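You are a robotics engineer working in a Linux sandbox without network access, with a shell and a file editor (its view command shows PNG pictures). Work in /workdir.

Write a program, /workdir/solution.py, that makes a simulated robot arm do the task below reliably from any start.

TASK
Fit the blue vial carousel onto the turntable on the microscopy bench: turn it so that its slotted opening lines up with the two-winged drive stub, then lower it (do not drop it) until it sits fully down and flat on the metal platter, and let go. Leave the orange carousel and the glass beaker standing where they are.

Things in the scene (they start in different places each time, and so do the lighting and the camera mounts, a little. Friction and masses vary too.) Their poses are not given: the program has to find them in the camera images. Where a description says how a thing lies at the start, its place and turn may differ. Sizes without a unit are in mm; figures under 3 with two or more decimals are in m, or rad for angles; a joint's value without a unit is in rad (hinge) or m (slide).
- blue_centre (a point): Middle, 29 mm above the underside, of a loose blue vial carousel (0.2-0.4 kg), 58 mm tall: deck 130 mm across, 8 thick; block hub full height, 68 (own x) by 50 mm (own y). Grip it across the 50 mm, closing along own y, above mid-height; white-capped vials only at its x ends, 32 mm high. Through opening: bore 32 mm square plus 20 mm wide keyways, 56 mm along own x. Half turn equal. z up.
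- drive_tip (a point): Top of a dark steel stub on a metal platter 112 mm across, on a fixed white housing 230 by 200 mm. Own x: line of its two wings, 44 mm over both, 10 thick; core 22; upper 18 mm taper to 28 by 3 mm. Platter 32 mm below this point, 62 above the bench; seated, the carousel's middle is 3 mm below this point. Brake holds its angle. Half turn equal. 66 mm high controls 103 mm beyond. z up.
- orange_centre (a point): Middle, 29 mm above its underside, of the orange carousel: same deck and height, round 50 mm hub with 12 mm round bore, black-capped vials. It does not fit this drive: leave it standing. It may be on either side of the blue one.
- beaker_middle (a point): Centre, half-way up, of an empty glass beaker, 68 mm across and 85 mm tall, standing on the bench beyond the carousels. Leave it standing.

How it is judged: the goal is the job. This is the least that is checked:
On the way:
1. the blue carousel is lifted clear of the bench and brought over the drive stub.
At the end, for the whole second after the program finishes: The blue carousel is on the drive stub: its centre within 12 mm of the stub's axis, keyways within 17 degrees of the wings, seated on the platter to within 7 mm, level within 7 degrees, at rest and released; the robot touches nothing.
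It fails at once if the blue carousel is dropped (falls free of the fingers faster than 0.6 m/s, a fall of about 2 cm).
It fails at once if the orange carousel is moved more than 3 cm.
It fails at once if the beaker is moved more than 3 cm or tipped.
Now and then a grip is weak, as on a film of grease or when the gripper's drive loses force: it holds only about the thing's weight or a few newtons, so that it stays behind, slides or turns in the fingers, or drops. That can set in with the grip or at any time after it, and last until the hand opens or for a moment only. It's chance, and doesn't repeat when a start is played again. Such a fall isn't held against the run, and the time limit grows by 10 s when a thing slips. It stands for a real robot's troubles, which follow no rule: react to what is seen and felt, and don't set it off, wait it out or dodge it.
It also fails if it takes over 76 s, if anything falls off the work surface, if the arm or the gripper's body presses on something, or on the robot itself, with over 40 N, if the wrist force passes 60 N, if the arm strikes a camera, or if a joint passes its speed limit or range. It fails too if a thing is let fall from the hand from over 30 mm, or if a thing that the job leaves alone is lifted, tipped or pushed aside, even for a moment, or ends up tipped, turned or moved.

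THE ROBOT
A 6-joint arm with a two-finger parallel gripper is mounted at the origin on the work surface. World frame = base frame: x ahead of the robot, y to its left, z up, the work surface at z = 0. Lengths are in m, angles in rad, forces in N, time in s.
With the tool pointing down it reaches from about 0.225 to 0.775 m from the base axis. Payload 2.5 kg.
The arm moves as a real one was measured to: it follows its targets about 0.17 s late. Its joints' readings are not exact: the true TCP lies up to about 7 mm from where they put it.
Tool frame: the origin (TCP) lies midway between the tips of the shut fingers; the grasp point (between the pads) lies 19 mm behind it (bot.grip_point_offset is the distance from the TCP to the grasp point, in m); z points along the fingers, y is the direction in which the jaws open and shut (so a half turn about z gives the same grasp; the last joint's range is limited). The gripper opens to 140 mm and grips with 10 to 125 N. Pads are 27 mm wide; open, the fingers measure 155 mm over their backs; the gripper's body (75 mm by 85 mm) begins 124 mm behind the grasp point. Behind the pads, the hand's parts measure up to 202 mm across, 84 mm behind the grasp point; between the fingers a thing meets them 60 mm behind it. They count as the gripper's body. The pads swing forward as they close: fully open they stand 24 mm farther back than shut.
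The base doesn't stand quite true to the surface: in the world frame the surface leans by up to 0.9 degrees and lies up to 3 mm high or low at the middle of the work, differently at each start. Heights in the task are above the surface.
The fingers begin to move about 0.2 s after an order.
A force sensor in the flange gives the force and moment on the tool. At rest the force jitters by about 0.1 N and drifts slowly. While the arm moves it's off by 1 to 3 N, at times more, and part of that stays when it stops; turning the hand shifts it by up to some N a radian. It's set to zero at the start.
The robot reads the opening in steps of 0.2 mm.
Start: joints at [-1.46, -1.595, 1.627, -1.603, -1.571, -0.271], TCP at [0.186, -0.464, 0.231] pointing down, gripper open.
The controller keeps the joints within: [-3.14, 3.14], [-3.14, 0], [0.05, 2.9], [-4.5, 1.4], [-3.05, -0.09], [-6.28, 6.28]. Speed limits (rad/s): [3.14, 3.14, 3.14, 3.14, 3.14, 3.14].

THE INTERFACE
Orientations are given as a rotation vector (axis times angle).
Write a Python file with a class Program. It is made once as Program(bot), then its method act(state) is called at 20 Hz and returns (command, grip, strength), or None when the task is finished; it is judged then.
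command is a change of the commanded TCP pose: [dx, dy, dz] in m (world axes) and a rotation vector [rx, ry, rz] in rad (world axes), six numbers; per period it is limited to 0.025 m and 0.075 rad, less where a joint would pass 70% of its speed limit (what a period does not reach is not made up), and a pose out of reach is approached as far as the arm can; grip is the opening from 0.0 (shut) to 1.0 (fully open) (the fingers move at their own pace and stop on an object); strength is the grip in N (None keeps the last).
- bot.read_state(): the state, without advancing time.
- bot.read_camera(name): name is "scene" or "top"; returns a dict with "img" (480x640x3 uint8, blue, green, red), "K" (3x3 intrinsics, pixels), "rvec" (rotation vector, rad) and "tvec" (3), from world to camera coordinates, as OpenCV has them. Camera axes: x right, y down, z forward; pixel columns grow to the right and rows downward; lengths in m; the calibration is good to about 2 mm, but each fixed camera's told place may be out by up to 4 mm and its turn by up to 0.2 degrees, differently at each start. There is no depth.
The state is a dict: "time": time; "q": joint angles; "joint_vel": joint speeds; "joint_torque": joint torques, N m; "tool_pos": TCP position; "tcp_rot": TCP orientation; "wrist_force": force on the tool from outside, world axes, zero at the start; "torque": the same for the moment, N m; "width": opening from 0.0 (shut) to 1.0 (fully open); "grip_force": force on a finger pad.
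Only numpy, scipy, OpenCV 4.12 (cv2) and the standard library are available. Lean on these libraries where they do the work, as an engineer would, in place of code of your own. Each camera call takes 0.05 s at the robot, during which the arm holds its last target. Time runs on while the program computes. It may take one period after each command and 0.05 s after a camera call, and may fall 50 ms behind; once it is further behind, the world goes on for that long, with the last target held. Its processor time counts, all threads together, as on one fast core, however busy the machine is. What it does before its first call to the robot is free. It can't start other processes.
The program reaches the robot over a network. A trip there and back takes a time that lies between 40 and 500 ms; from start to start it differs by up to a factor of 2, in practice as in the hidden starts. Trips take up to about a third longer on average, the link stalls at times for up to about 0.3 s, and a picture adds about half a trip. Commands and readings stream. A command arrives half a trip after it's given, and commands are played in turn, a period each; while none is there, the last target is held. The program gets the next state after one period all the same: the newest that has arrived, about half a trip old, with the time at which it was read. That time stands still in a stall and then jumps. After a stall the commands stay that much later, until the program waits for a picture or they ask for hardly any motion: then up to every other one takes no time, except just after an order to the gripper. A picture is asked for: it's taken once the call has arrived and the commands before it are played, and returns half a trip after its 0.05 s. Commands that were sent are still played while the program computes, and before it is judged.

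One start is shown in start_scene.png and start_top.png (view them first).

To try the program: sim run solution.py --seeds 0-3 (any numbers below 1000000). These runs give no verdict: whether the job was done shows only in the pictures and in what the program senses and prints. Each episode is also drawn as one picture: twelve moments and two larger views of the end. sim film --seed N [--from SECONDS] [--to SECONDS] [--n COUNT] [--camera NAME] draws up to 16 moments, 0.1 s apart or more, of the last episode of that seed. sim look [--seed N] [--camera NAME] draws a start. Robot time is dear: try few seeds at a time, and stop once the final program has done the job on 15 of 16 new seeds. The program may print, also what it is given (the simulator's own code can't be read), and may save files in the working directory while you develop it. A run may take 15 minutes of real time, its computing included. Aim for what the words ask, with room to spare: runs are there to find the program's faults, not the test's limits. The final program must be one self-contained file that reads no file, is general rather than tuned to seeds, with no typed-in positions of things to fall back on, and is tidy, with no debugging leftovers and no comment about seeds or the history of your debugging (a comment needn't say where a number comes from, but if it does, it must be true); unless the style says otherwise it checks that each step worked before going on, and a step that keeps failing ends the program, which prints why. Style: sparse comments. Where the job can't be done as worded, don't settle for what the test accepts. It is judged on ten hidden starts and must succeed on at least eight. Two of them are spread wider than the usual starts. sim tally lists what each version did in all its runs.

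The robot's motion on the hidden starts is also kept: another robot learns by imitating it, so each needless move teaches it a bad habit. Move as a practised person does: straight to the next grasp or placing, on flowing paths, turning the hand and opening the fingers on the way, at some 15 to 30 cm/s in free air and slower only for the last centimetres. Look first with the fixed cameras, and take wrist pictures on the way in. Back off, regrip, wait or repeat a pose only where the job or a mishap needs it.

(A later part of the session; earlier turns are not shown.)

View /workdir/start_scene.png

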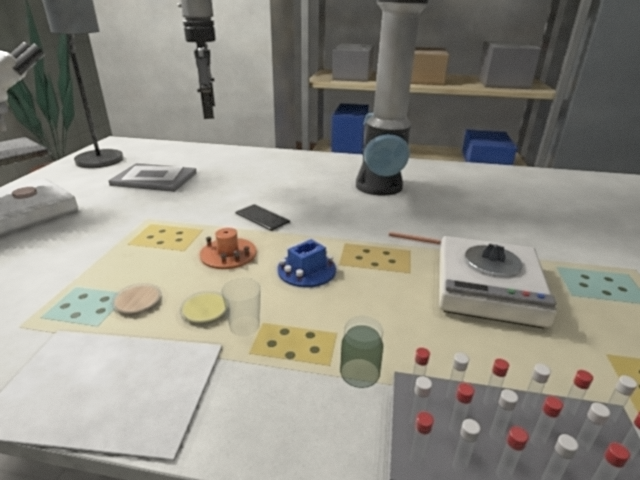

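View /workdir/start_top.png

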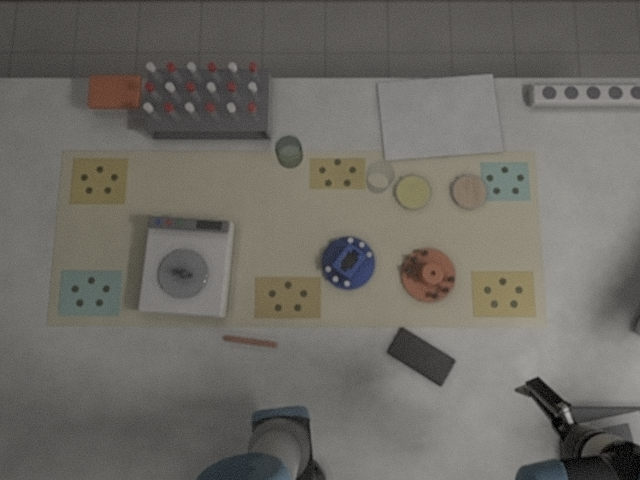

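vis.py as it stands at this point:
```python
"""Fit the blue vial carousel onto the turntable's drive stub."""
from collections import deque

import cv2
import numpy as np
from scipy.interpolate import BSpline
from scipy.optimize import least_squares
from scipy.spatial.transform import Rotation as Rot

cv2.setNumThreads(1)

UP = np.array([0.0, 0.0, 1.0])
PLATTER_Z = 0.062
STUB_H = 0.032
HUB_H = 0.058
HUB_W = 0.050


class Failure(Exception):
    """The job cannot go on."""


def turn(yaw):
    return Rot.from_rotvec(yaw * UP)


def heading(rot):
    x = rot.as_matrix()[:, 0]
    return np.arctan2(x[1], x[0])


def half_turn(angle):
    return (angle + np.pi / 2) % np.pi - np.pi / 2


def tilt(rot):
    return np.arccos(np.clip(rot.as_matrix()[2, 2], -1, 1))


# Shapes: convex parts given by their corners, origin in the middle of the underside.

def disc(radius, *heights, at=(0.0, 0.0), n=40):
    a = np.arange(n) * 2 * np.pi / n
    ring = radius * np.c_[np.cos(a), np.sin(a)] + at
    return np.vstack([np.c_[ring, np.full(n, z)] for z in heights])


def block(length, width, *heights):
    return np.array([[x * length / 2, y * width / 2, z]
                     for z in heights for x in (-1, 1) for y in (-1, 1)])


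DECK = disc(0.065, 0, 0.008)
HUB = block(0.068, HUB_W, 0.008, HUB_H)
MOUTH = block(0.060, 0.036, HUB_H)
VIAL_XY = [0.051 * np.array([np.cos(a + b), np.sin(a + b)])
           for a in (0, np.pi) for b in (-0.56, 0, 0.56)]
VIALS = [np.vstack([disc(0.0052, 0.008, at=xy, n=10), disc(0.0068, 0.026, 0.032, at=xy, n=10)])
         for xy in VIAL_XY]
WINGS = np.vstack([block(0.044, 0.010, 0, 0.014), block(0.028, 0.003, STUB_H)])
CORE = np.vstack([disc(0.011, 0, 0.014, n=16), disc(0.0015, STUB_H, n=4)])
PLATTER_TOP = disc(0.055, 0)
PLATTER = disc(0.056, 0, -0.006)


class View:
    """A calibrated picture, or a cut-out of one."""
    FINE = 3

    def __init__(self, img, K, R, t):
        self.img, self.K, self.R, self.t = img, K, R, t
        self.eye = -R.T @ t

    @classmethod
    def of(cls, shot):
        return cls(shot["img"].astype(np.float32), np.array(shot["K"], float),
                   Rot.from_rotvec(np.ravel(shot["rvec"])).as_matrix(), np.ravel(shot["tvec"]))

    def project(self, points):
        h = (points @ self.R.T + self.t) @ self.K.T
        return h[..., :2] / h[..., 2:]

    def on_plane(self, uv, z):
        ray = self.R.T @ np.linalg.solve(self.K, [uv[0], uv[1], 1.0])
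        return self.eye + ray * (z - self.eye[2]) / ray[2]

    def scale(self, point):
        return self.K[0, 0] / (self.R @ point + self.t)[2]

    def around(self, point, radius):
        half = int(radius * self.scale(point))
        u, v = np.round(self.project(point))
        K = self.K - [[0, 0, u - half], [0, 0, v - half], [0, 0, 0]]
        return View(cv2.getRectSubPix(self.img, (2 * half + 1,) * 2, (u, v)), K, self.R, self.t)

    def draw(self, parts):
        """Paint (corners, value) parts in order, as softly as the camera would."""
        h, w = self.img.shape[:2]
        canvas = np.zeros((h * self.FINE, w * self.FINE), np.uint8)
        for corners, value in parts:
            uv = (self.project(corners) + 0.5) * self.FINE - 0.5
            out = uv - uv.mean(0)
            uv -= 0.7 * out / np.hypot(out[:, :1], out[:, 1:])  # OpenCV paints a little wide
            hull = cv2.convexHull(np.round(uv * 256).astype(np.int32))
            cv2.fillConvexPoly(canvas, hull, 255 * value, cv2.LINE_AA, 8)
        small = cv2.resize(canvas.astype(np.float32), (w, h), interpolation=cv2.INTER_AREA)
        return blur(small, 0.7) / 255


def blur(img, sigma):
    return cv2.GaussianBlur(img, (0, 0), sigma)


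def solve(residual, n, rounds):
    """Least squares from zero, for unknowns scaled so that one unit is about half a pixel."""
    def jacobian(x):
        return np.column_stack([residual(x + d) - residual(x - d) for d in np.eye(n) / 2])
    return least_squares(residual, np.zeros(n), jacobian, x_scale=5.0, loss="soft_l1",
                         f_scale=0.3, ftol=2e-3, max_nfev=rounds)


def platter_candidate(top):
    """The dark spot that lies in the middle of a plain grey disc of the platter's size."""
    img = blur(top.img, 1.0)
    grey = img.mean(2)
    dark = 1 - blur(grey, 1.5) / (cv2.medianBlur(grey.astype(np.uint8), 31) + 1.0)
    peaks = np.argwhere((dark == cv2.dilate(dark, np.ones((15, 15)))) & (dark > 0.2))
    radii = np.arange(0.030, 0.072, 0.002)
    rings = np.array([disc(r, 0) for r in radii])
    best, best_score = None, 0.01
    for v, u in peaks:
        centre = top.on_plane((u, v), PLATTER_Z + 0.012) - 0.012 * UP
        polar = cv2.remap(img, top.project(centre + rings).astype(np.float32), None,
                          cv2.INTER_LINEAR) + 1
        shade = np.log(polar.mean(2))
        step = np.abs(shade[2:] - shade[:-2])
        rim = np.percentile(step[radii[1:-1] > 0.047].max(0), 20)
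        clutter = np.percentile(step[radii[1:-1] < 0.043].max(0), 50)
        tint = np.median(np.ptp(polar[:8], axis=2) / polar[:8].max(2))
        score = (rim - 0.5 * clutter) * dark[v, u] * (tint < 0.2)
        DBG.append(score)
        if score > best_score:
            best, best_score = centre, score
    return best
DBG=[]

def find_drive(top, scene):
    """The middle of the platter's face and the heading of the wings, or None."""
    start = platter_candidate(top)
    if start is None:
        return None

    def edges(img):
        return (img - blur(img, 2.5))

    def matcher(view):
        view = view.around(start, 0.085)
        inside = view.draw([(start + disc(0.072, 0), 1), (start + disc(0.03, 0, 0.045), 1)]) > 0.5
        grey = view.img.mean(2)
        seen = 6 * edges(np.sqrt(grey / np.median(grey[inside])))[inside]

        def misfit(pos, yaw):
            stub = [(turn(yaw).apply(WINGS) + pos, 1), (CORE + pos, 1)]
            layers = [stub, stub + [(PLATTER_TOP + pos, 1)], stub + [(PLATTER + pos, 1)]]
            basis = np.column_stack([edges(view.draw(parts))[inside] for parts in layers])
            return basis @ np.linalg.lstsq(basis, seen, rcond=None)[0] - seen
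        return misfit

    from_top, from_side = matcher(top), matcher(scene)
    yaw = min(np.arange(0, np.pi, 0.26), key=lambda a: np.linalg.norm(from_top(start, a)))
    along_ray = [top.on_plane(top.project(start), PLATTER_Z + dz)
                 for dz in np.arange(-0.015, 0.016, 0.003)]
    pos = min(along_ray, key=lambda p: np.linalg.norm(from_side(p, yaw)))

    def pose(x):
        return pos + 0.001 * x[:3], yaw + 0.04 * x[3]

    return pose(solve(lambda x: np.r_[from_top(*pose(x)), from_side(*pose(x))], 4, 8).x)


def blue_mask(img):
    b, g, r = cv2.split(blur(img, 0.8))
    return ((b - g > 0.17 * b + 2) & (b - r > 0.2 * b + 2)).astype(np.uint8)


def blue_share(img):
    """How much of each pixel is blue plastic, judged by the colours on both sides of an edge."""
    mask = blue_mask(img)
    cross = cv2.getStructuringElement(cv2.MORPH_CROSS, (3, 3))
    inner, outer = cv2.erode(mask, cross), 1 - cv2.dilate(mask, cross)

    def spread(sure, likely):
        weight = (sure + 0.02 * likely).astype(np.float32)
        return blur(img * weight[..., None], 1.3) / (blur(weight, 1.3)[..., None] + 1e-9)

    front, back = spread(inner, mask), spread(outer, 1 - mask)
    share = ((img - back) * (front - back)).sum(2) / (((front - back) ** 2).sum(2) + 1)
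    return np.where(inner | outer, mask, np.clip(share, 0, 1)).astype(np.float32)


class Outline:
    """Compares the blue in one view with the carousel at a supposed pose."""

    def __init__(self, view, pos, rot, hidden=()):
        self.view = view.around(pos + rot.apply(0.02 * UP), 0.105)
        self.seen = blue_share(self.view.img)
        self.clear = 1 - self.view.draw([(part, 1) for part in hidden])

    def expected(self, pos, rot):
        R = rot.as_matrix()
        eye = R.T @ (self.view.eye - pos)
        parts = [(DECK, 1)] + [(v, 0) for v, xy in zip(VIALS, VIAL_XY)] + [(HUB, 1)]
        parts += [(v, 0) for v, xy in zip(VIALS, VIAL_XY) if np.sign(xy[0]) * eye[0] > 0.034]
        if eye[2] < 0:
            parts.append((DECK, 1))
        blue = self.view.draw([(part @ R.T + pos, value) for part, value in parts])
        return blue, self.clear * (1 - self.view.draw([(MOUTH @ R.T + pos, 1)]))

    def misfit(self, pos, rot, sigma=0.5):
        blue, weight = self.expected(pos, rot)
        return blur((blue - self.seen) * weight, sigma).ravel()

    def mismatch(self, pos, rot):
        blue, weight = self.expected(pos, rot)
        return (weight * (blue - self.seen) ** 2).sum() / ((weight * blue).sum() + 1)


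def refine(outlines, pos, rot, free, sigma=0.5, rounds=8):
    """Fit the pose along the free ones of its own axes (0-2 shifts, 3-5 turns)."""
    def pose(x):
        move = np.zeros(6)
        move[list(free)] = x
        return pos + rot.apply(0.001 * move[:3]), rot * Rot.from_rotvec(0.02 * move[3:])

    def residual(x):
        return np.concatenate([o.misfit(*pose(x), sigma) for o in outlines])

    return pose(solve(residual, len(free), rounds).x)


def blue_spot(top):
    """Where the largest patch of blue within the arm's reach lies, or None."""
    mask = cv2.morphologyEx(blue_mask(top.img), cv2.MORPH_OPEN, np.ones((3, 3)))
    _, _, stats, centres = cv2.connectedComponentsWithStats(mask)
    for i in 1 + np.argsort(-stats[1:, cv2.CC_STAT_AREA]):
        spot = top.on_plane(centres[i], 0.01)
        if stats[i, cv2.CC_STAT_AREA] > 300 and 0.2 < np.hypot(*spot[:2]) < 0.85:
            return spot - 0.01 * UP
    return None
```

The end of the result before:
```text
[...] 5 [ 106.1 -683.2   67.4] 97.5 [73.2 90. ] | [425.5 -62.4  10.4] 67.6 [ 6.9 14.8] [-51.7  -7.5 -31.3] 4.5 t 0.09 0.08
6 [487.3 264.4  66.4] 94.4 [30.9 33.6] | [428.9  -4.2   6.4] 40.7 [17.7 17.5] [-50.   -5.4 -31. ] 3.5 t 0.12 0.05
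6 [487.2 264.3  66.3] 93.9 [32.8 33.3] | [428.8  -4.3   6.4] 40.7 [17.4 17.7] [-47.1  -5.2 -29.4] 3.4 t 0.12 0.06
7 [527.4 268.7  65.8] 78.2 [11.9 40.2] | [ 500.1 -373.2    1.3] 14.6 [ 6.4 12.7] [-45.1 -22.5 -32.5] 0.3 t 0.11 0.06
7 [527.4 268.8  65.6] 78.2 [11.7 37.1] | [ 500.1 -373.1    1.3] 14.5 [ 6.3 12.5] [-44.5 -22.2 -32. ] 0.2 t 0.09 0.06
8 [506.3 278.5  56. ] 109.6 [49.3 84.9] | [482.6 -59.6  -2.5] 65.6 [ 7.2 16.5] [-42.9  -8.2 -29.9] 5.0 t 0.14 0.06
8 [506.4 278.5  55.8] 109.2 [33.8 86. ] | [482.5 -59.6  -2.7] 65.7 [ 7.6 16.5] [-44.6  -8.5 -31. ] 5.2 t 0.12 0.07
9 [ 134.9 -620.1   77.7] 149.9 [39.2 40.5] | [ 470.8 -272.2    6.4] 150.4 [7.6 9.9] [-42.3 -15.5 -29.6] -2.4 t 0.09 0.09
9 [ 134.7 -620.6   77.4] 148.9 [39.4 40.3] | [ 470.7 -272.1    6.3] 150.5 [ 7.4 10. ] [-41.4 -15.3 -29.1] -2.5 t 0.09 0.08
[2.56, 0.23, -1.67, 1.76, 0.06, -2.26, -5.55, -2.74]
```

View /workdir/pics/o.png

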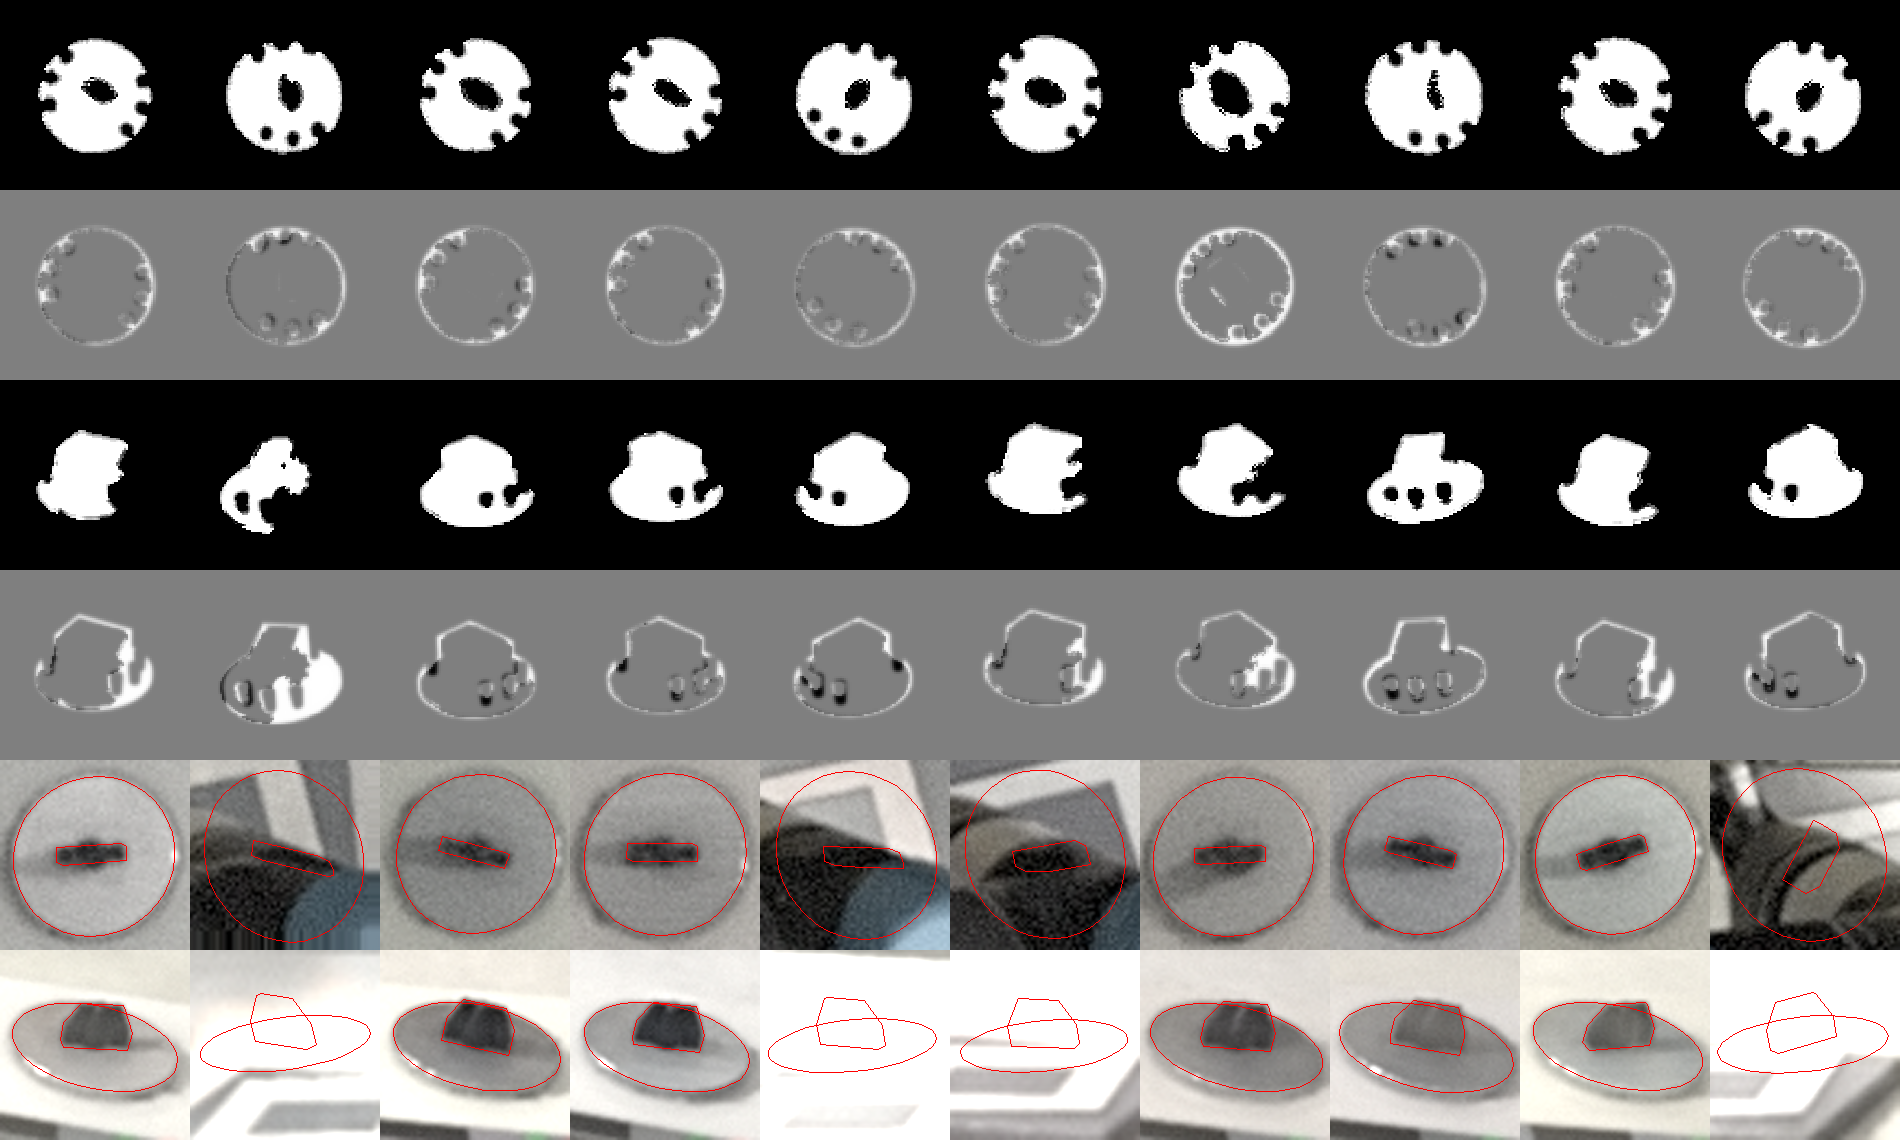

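```bash
cd /workdir; python3 - <<'E'
s=open('vis.py').read()
s=s.replace("((b - g > 0.17 * b + 2) & (b - r > 0.2 * b + 2))","(b - np.maximum(g, r) > purity * b + 3)").replace("def blue_mask(img):","def blue_mask(img, purity=0.06):").replace("blue_mask(top.img)","blue_mask(top.img, 0.14)")
s=s.replace("""        clutter = np.percentile(step[radii[1:-1] < 0.043].max(0), 50)
""","""        clutter = np.abs(shade - np.median(shade, axis=1, keepdims=True)).mean()
""").replace("(rim - 0.5 * clutter) * dark[v, u] * (tint < 0.2)","rim / (clutter + 0.02) * dark[v, u] * (tint < 0.25)").replace("None, 0.01\n","None, 0.2\n")
open('vis.py','w').write(s)
from vis import *
v=View(np.zeros((100,100,3),'f4'),np.array([[500,0,50.],[0,500,50],[0,0,1]]),np.eye(3),np.array([0,0,1.]))
for o in (0,.0003,.0007):
  a=v.draw([(disc(.06,0,n=200)+[o,0,0],1)]);m=cv2.moments(a);print(np.sqrt(a.sum()/np.pi),m['m10']/m['m00']-o*500,m['m01']/m['m00'], np.sqrt(v.draw([(turn(o*500).apply(block(.06,.06,0)),1)]).sum()))
E
OMP_NUM_THREADS=1 python3 t1.py
```

View /workdir/pics/o.png

```text
29.976704 50.00001082839897 49.99841794197552 30.249184
29.977627 49.999777061910706 49.99774789722946 30.127731
29.97622 50.00130184857757 49.99864601297825 30.123848
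0 [531.2 205.9  68.6] 94.4 [ 167.1 1128.4] | [ 514.7 -164.5    4.7] 72.0 [3.9 8.7] [-17.5  -5.8 -12.6] 2.2 t 0.21 0.09
0 [531.2 205.9  68.6] 94.6 [ 172. 1142.] | [ 514.8 -164.5    4.7] 72.0 [3.9 8.6] [-17.6  -5.8 -12.8] 2.4 t 0.15 0.10
1 [522.1 209.7  54.8] 102.5 [213.8 739. ] | [ 629.2 -236.6   -5.7] 4.9 [8.4 9.6] [-11.5  -7.7 -10.2] 2.3 t 0.17 0.12
1 [522.2 209.7  55.1] 101.1 [211.8 867.4] | [ 629.2 -236.6   -5.7] 4.9 [8.3 9.9] [-11.4  -7.7 -10.1] 2.2 t 0.13 0.11
2 [485.6 203.3  56.6] 76.2 [195.9 680.5] | [ 468.1 -181.2   -4.1] 57.6 [3.6 7.5] [-17.9  -3.4 -12.5] 0.6 t 0.11 0.09
2 [485.5 203.3  56.6] 76.0 [201.3 668.8] | [ 468.2 -181.2   -4. ] 57.7 [3.5 7.3] [-16.9  -3.1 -11.9] 0.4 t 0.12 0.07
3 [502.1 209.5  66.7] 90.4 [165.6 691.8] | [ 448.2 -203.1    2.7] 60.0 [3.4 6.2] [-12.7  -3.5  -8.7] 1.3 t 0.15 0.09
3 [502.1 209.5  66.7] 90.0 [193.2 675.6] | [ 448.2 -203.1    2.7] 60.0 [3.4 6.3] [-12.6  -3.5  -8.6] 1.3 t 0.11 0.06
4 [544.1 258.5  64.9] 68.8 [ 169.3 1333.3] | [ 543.8 -204.4   -1.1] 148.9 [3.1 8.7] [-15.3  -6.1 -11.3] -0.6 t 0.17 0.08
4 [544.2 258.4  64.9] 69.9 [ 178.9 1317.2] | [ 543.8 -204.4   -1.1] 148.9 [3.2 8.8] [-15.4  -6.2 -11.4] -0.5 t 0.17 0.09
5 [553.6 231.6  67.2] 89.7 [162.8 674.8] | [425.6 -61.9   9.2] 67.3 [3.9 6.8] [-15.5  -2.3  -9.2] 0.9 t 0.15 0.09
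5 [553.6 231.6  67.3] 89.7 [263.4 588.5] | [425.5 -61.9   9.2] 67.3 [4.1 7.1] [-14.5  -2.2  -8.6] 1.0 t 0.15 0.08
6 [487.3 264.4  66.4] 94.4 [155.1 435.7] | [429.1  -4.    6.2] 40.4 [5.5 7.6] [-19.5  -2.8 -12. ] 2.3 t 0.16 0.08
6 [487.2 264.3  66.3] 93.9 [171.2 438.4] | [429.   -4.    6.1] 40.4 [5.2 7.7] [-16.2  -2.8 -10. ] 2.5 t 0.14 0.06
7 [527.4 268.7  65.8] 78.2 [189.6 594.3] | [ 500.2 -372.6    0.2] 14.0 [4.8 9.5] [-23.4 -10.9 -16.6] 0.0 t 0.13 0.06
7 [527.4 268.8  65.6] 78.2 [180.7 565.1] | [ 500.2 -372.5    0.3] 14.0 [4.8 9.7] [-24.1 -11.2 -17.1] -0.0 t 0.11 0.08
8 [506.3 278.5  56. ] 109.6 [219.9 965.9] | [482.8 -59.4  -3.9] 65.6 [3.8 5.8] [-11.8  -1.8  -8.1] 1.4 t 0.14 0.06
8 [506.4 278.5  55.8] 109.2 [ 202.6 1055. ] | [482.8 -59.4  -3.9] 65.5 [3.7 5.8] [-11.3  -1.7  -7.7] 1.5 t 0.13 0.10
9 [553.7 209.5  62.8] 105.8 [158.9 564.4] | [ 470.8 -272.     5.7] 150.5 [2.7 7.8] [-12.1  -4.5  -8.4] -0.8 t 0.18 0.10
9 [553.9 209.4  62.9] 106.1 [128.6 568.5] | [ 470.8 -271.9    5.7] 150.6 [2.7 7.8] [-12.2  -4.6  -8.5] -0.6 t 0.17 0.09
[2.35, 0.06, -5.25, -0.14, 0.32, -0.93, -1.94, -0.92]
```

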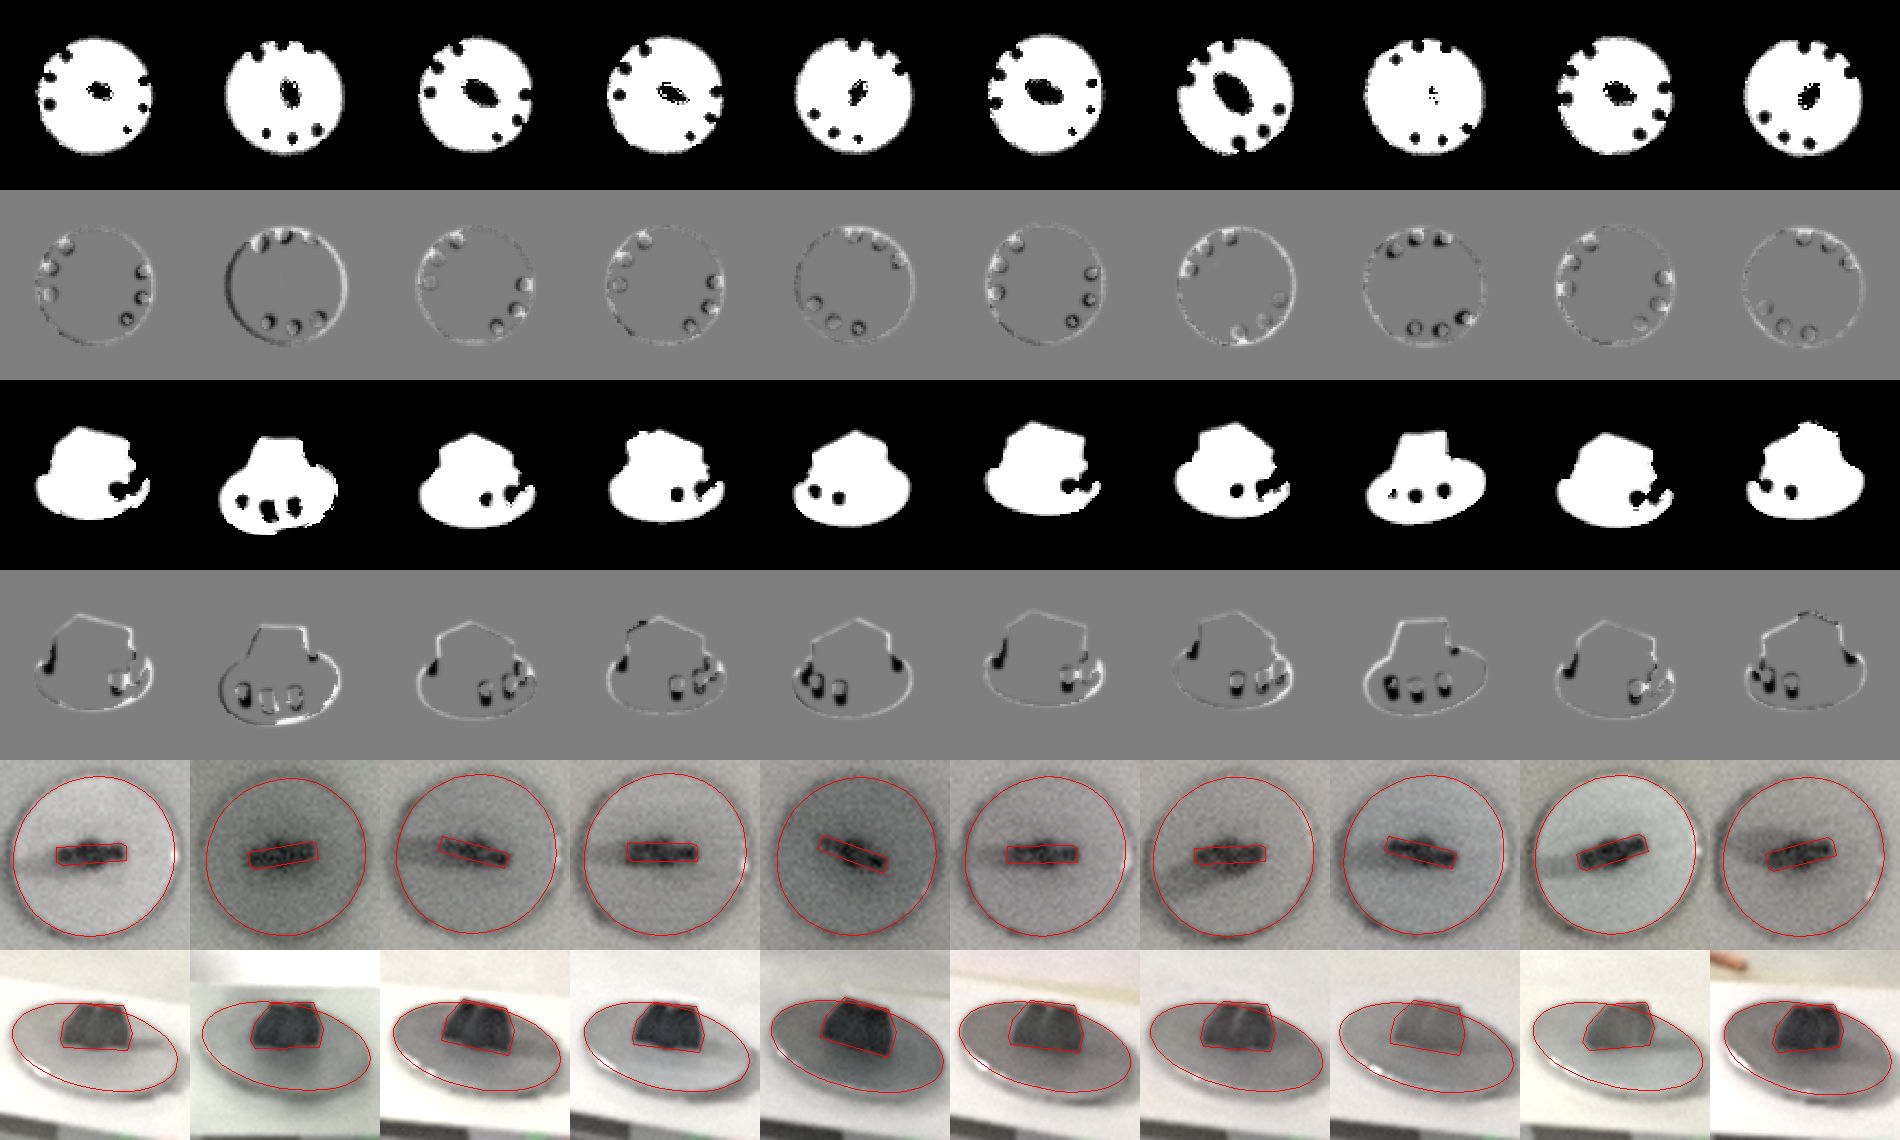

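```bash
cd /workdir; python3 - <<'E'
s=open('vis.py').read()
s=s.replace("0.051 * np","0.053 * np").replace("from scipy.interpolate import BSpline\n","")
a=s.index("VIALS = [");b=s.index("WINGS =")
s=s[:a]+"""VIALS = [disc(0.006, 0.008, 0.018, at=xy, n=8) for xy in VIAL_XY]
CAPS = [disc(0.0068, 0.025, 0.032, at=xy, n=10) for xy in VIAL_XY]
"""+s[b:]
a=s.index("        parts = [(DECK, 1)]");b=s.index("    def misfit(self")
s=s[:a]+"""        near = [i for i, xy in enumerate(VIAL_XY) if np.sign(xy[0]) * eye[0] > 0.034]
        parts = [(DECK, 1)] + [(cap, 0) for cap in CAPS] + [(HUB, 1)]
        parts += [(CAPS[i], 0) for i in near] + [(DECK, 1)] * int(eye[2] < 0)
        blue = self.view.draw([(part @ R.T + pos, value) for part, value in parts])
        murky = self.view.draw([(part @ R.T + pos, 1) for part in VIALS + [MOUTH]])
        return blue, self.clear * (1 - murky)

"""+s[b:]
s=s.replace("        DBG.append(score)\n","").replace("DBG=[]\n","\n")
s=s.replace("""    def of(cls, shot):
        return cls(shot["img"].astype(np.float32), np.array(shot["K"], float),
                   Rot.from_rotvec(np.ravel(shot["rvec"])).as_matrix(), np.ravel(shot["tvec"]))
""","""    def of(cls, shot):
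        return cls(shot["img"].astype(np.float32), np.array(shot["K"], float),
                   Rot.from_rotvec(np.ravel(shot["rvec"])).as_matrix(), np.ravel(shot["tvec"]))

    def moved(self, shift):
        return View(self.img, self.K, self.R, self.t - self.R @ shift)
""")
a=s.index("    def pose(x):\n        return pos + 0.001");b=s.index("def blue_mask")
s=s[:a]+"""    def pose(x):
        return pos + 0.001 * x[:3], yaw + 0.04 * x[3], 0.001 * x[4] * scene.R[0]

    def residual(x):
        p, a, split = pose(x)
        return np.r_[from_top(p - split, a), from_side(p + split, a)]

    return pose(solve(residual, 5, 10).x)


"""+s[b:]
s=s.replace('''"""The middle of the platter's face and the heading of the wings, or None."""''','''"""The platter's middle, the wings' heading and half the cameras' sideways disagreement."""''')
open('vis.py','w').write(s)
E
cat > mot.py <<'E'


def rounded(points, radius):
    """Closely spaced points along a polyline with rounded corners."""
    knots = [points[0]]
    u = np.linspace(0, 1, 40)[:, None]
    for i in range(1, len(points) - 1):
        corner = points[i]
        legs = knots[-1] - corner, (points[i + 1] - corner) * (1 if i == len(points) - 2 else 0.5)
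        a, b = (leg * min(1, radius / (np.linalg.norm(leg) + 1e-9)) for leg in legs)
        knots.extend(corner + (1 - u) ** 2 * a + u ** 2 * b)
    knots = np.array(knots + [points[-1]])
    run = np.r_[0, np.cumsum(np.linalg.norm(np.diff(knots, axis=0), axis=1) + 1e-9)]
    s = np.linspace(0, run[-1], 300)
    return s, np.column_stack([np.interp(s, run, k) for k in knots.T])


def plan(points, angle, speed, slow_start, slow_end):
    """Positions, and shares of a turn by angle made in mid-path, one for each period."""
    s, path = rounded(points, 0.065)
    length, ds = s[-1], s[1]
    first, last = min(0.05, 0.2 * length), length - min(0.06, 0.3 * length)
    u = np.clip((s - first) / (last - first), 0, 1)
    share = u * u * (3 - 2 * u)
    limit = np.minimum(speed, TURN_RATE / (angle * np.gradient(share, ds) + 1e-9))
    limit[(s < slow_start) | (s > length - slow_end)] = min(speed, NEAR_SPEED)
    limit[[0, -1]] = 0
    v = np.sqrt((limit ** 2 + 2 * ACCEL * np.abs(s[:, None] - s)).min(1))
    t = np.r_[0, np.cumsum(2 * ds / (v[1:] + v[:-1]))]
    done = np.interp(np.arange(-2, t[-1] / PERIOD + 4) * PERIOD, t, s)
    done = np.convolve(done, np.ones(4) / 4, "valid")
    return zip(np.column_stack([np.interp(done, s, k) for k in path.T]), np.interp(done, s, share))
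E
cat > exp.py <<'E'

PERIOD=.05;TURN_RATE=1.1;NEAR_SPEED=.07;ACCEL=.7
DOWN=Rot.from_rotvec([np.pi,0,0])
import pickle
class Program:
    def __init__(s,bot): s.bot=bot;s.g=s.run();s.log=[];s.pics={};s.grip=1;s.F=25
    def act(s,st):
        s.st=st;r=next(s.g,None);s.log.append((st,s.pos.copy(),s.grip))
        if r is None: pickle.dump((s.log,s.pics,s.info),open('/workdir/data/e_%.6f.pkl'%abs(s.pics['top0'][0]['tvec'][0]),'wb'))
        return r
    def pic(s,n,k):
        c=s.bot.read_camera(n);s.pics[n+k]=(c,s.bot.read_state());return View.of(c)
    def step(s,p,r):
        c=np.r_[p-s.pos,(r*s.rot.inv()).as_rotvec()];s.pos,s.rot=p,r;return c,s.grip,s.F
    def move(s,pts,rot,speed=.28,a=0,b=0):
        r0=s.rot;d=(rot*r0.inv()).as_rotvec()
        for p,u in plan([s.pos]+pts,np.linalg.norm(d),speed,a,b): yield s.step(p,Rot.from_rotvec(d*u)*r0)
    def wait(s,n):
        for _ in range(n): yield s.step(s.pos,s.rot)
    def run(s):
        s.pos=np.array(s.st['tool_pos']);s.rot=Rot.from_rotvec(s.st['tcp_rot'])
        top,sc=s.pic('top','0'),s.pic('scene','0')
        p,y,sp=find_drive(top,sc);top,sc=top.moved(sp),sc.moved(-sp)
        q=blue_spot(top);O=[Outline(v,q,turn(0)) for v in(top,sc)]
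        r=min((turn(a) for a in np.arange(0,np.pi,.13)),key=lambda r:O[0].mismatch(q,r))
        q,r=refine(O,q,r,(0,1,2,5));s.info=(p,y,sp,q,r.as_rotvec());print(s.info)
        h=heading(s.rot);h+=half_turn(heading(r)-h);g=q+.022*UP;s.grip=.095/.14
        yield from s.move([g+.12*UP,g],turn(h)*DOWN,b=.02)
        s.grip=0;yield from s.wait(25)
        s.pic('top','1'),s.pic('scene','1')
        h+=half_turn(y-h);seat=p+.022*UP;z=seat[2]+.067
        yield from s.move([np.r_[g[:2],z],np.r_[seat[:2],z],seat+.052*UP],turn(h)*DOWN,a=.008)
        yield from s.wait(8)
        s.pic('top','2'),s.pic('scene','2');yield from s.wait(4)
        f0=s.st['wrist_force'][2]
        while s.st['wrist_force'][2]-f0<10 and s.pos[2]>seat[2]-.012:
            yield s.step(s.pos-UP*.05*(.025 if s.pos[2]>seat[2]+.006 else .008),s.rot)
        yield from s.wait(15)
        s.pic('scene','3')
        s.grip=.09/.14;yield from s.wait(20)
        yield from s.move([s.pos+.08*UP],s.rot);yield from s.wait(5)
        s.pic('top','4'),s.pic('scene','4')
E
cat vis.py mot.py exp.py > e1.py; sim run e1.py --seeds 0-3; ls data pics
```

```text
seed 0: ran (18.56 s, 0.28 s of it while the program computed)
  peaks (forces smoothed over 0.04 s; joint_speed as a share of its limit): {'wrist_N': 47.66, 'joint_speed': 0.38}
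  printed:
    (array([0.53131347, 0.20584193, 0.06861127]), np.float64(1.6484940380840318), array([ 5.91707088e-05, -3.79117345e-04, -5.66911313e-06]), array([ 0.51457389, -0.16482435,  0.00443351]), array([0.        , 0.        , 1.24857307]))
seed 1: stopped at 14.94 s: the force at the wrist passed 60 N (14.94 s, 0.17 s of it while the program computed)
  peaks (forces smoothed over 0.04 s; joint_speed as a share of its limit): {'wrist_N': 60.27, 'joint_speed': 0.48}
  printed:
    (array([0.52229745, 0.21050368, 0.05508005]), np.float64(1.7800027176725575), array([ 2.85661322e-04, -1.58585055e-03,  2.63033228e-05]), array([ 0.62877408, -0.23630917, -0.00629725]), array([0.        , 0.        , 0.10503576]))
seed 2: stopped at 13.20 s: the force at the wrist passed 60 N (13.2 s, 0.2 s of it while the program computed)
  peaks (forces smoothed over 0.04 s; joint_speed as a share of its limit): {'wrist_N': 60.17, 'joint_speed': 0.51}
  printed:
    (array([0.50211825, 0.20954945, 0.06673827]), np.float64(1.5787661677851847), array([ 3.23628990e-07, -1.79207284e-06, -4.60244169e-08]), array([ 0.44808675, -0.20312669,  0.00228448]), array([0.        , 0.        , 1.04095059]))
seed 3: ran (18.15 s, 0.2 s of it while the program computed)
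  peaks (forces smoothed over 0.04 s; joint_speed as a share of its limit): {'wrist_N': 59.41, 'joint_speed': 0.5}
  printed:
    (array([0.48527811, 0.20270623, 0.05633549]), np.float64(1.3228958411675686), array([-1.86634758e-04,  9.49159512e-04, -2.05830358e-06]), array([ 0.46803629, -0.18108809, -0.00458279]), array([0.        , 0.        , 0.99291761]))
seed 0 drawn, picture: /workdir/pics/film_14_0.png
seed 1 drawn, picture: /workdir/pics/film_14_1.png
seed 2 drawn, picture: /workdir/pics/film_14_2.png
seed 3 drawn, picture: /workdir/pics/film_14_3.png
4 run
data:
e_0.098396.pkl
e_0.103513.pkl
s0.pkl
s1.pkl
s2.pkl
s3.pkl
s4.pkl
s5.pkl
s6.pkl
s7.pkl
s8.pkl
s9.pkl

pics:
all_scene.png
all_top.png
film_14_0.png
film_14_1.png
film_14_2.png
film_14_3.png
look_1.png
look_2.png
o.png
z_bl.png
z_pl.png
```

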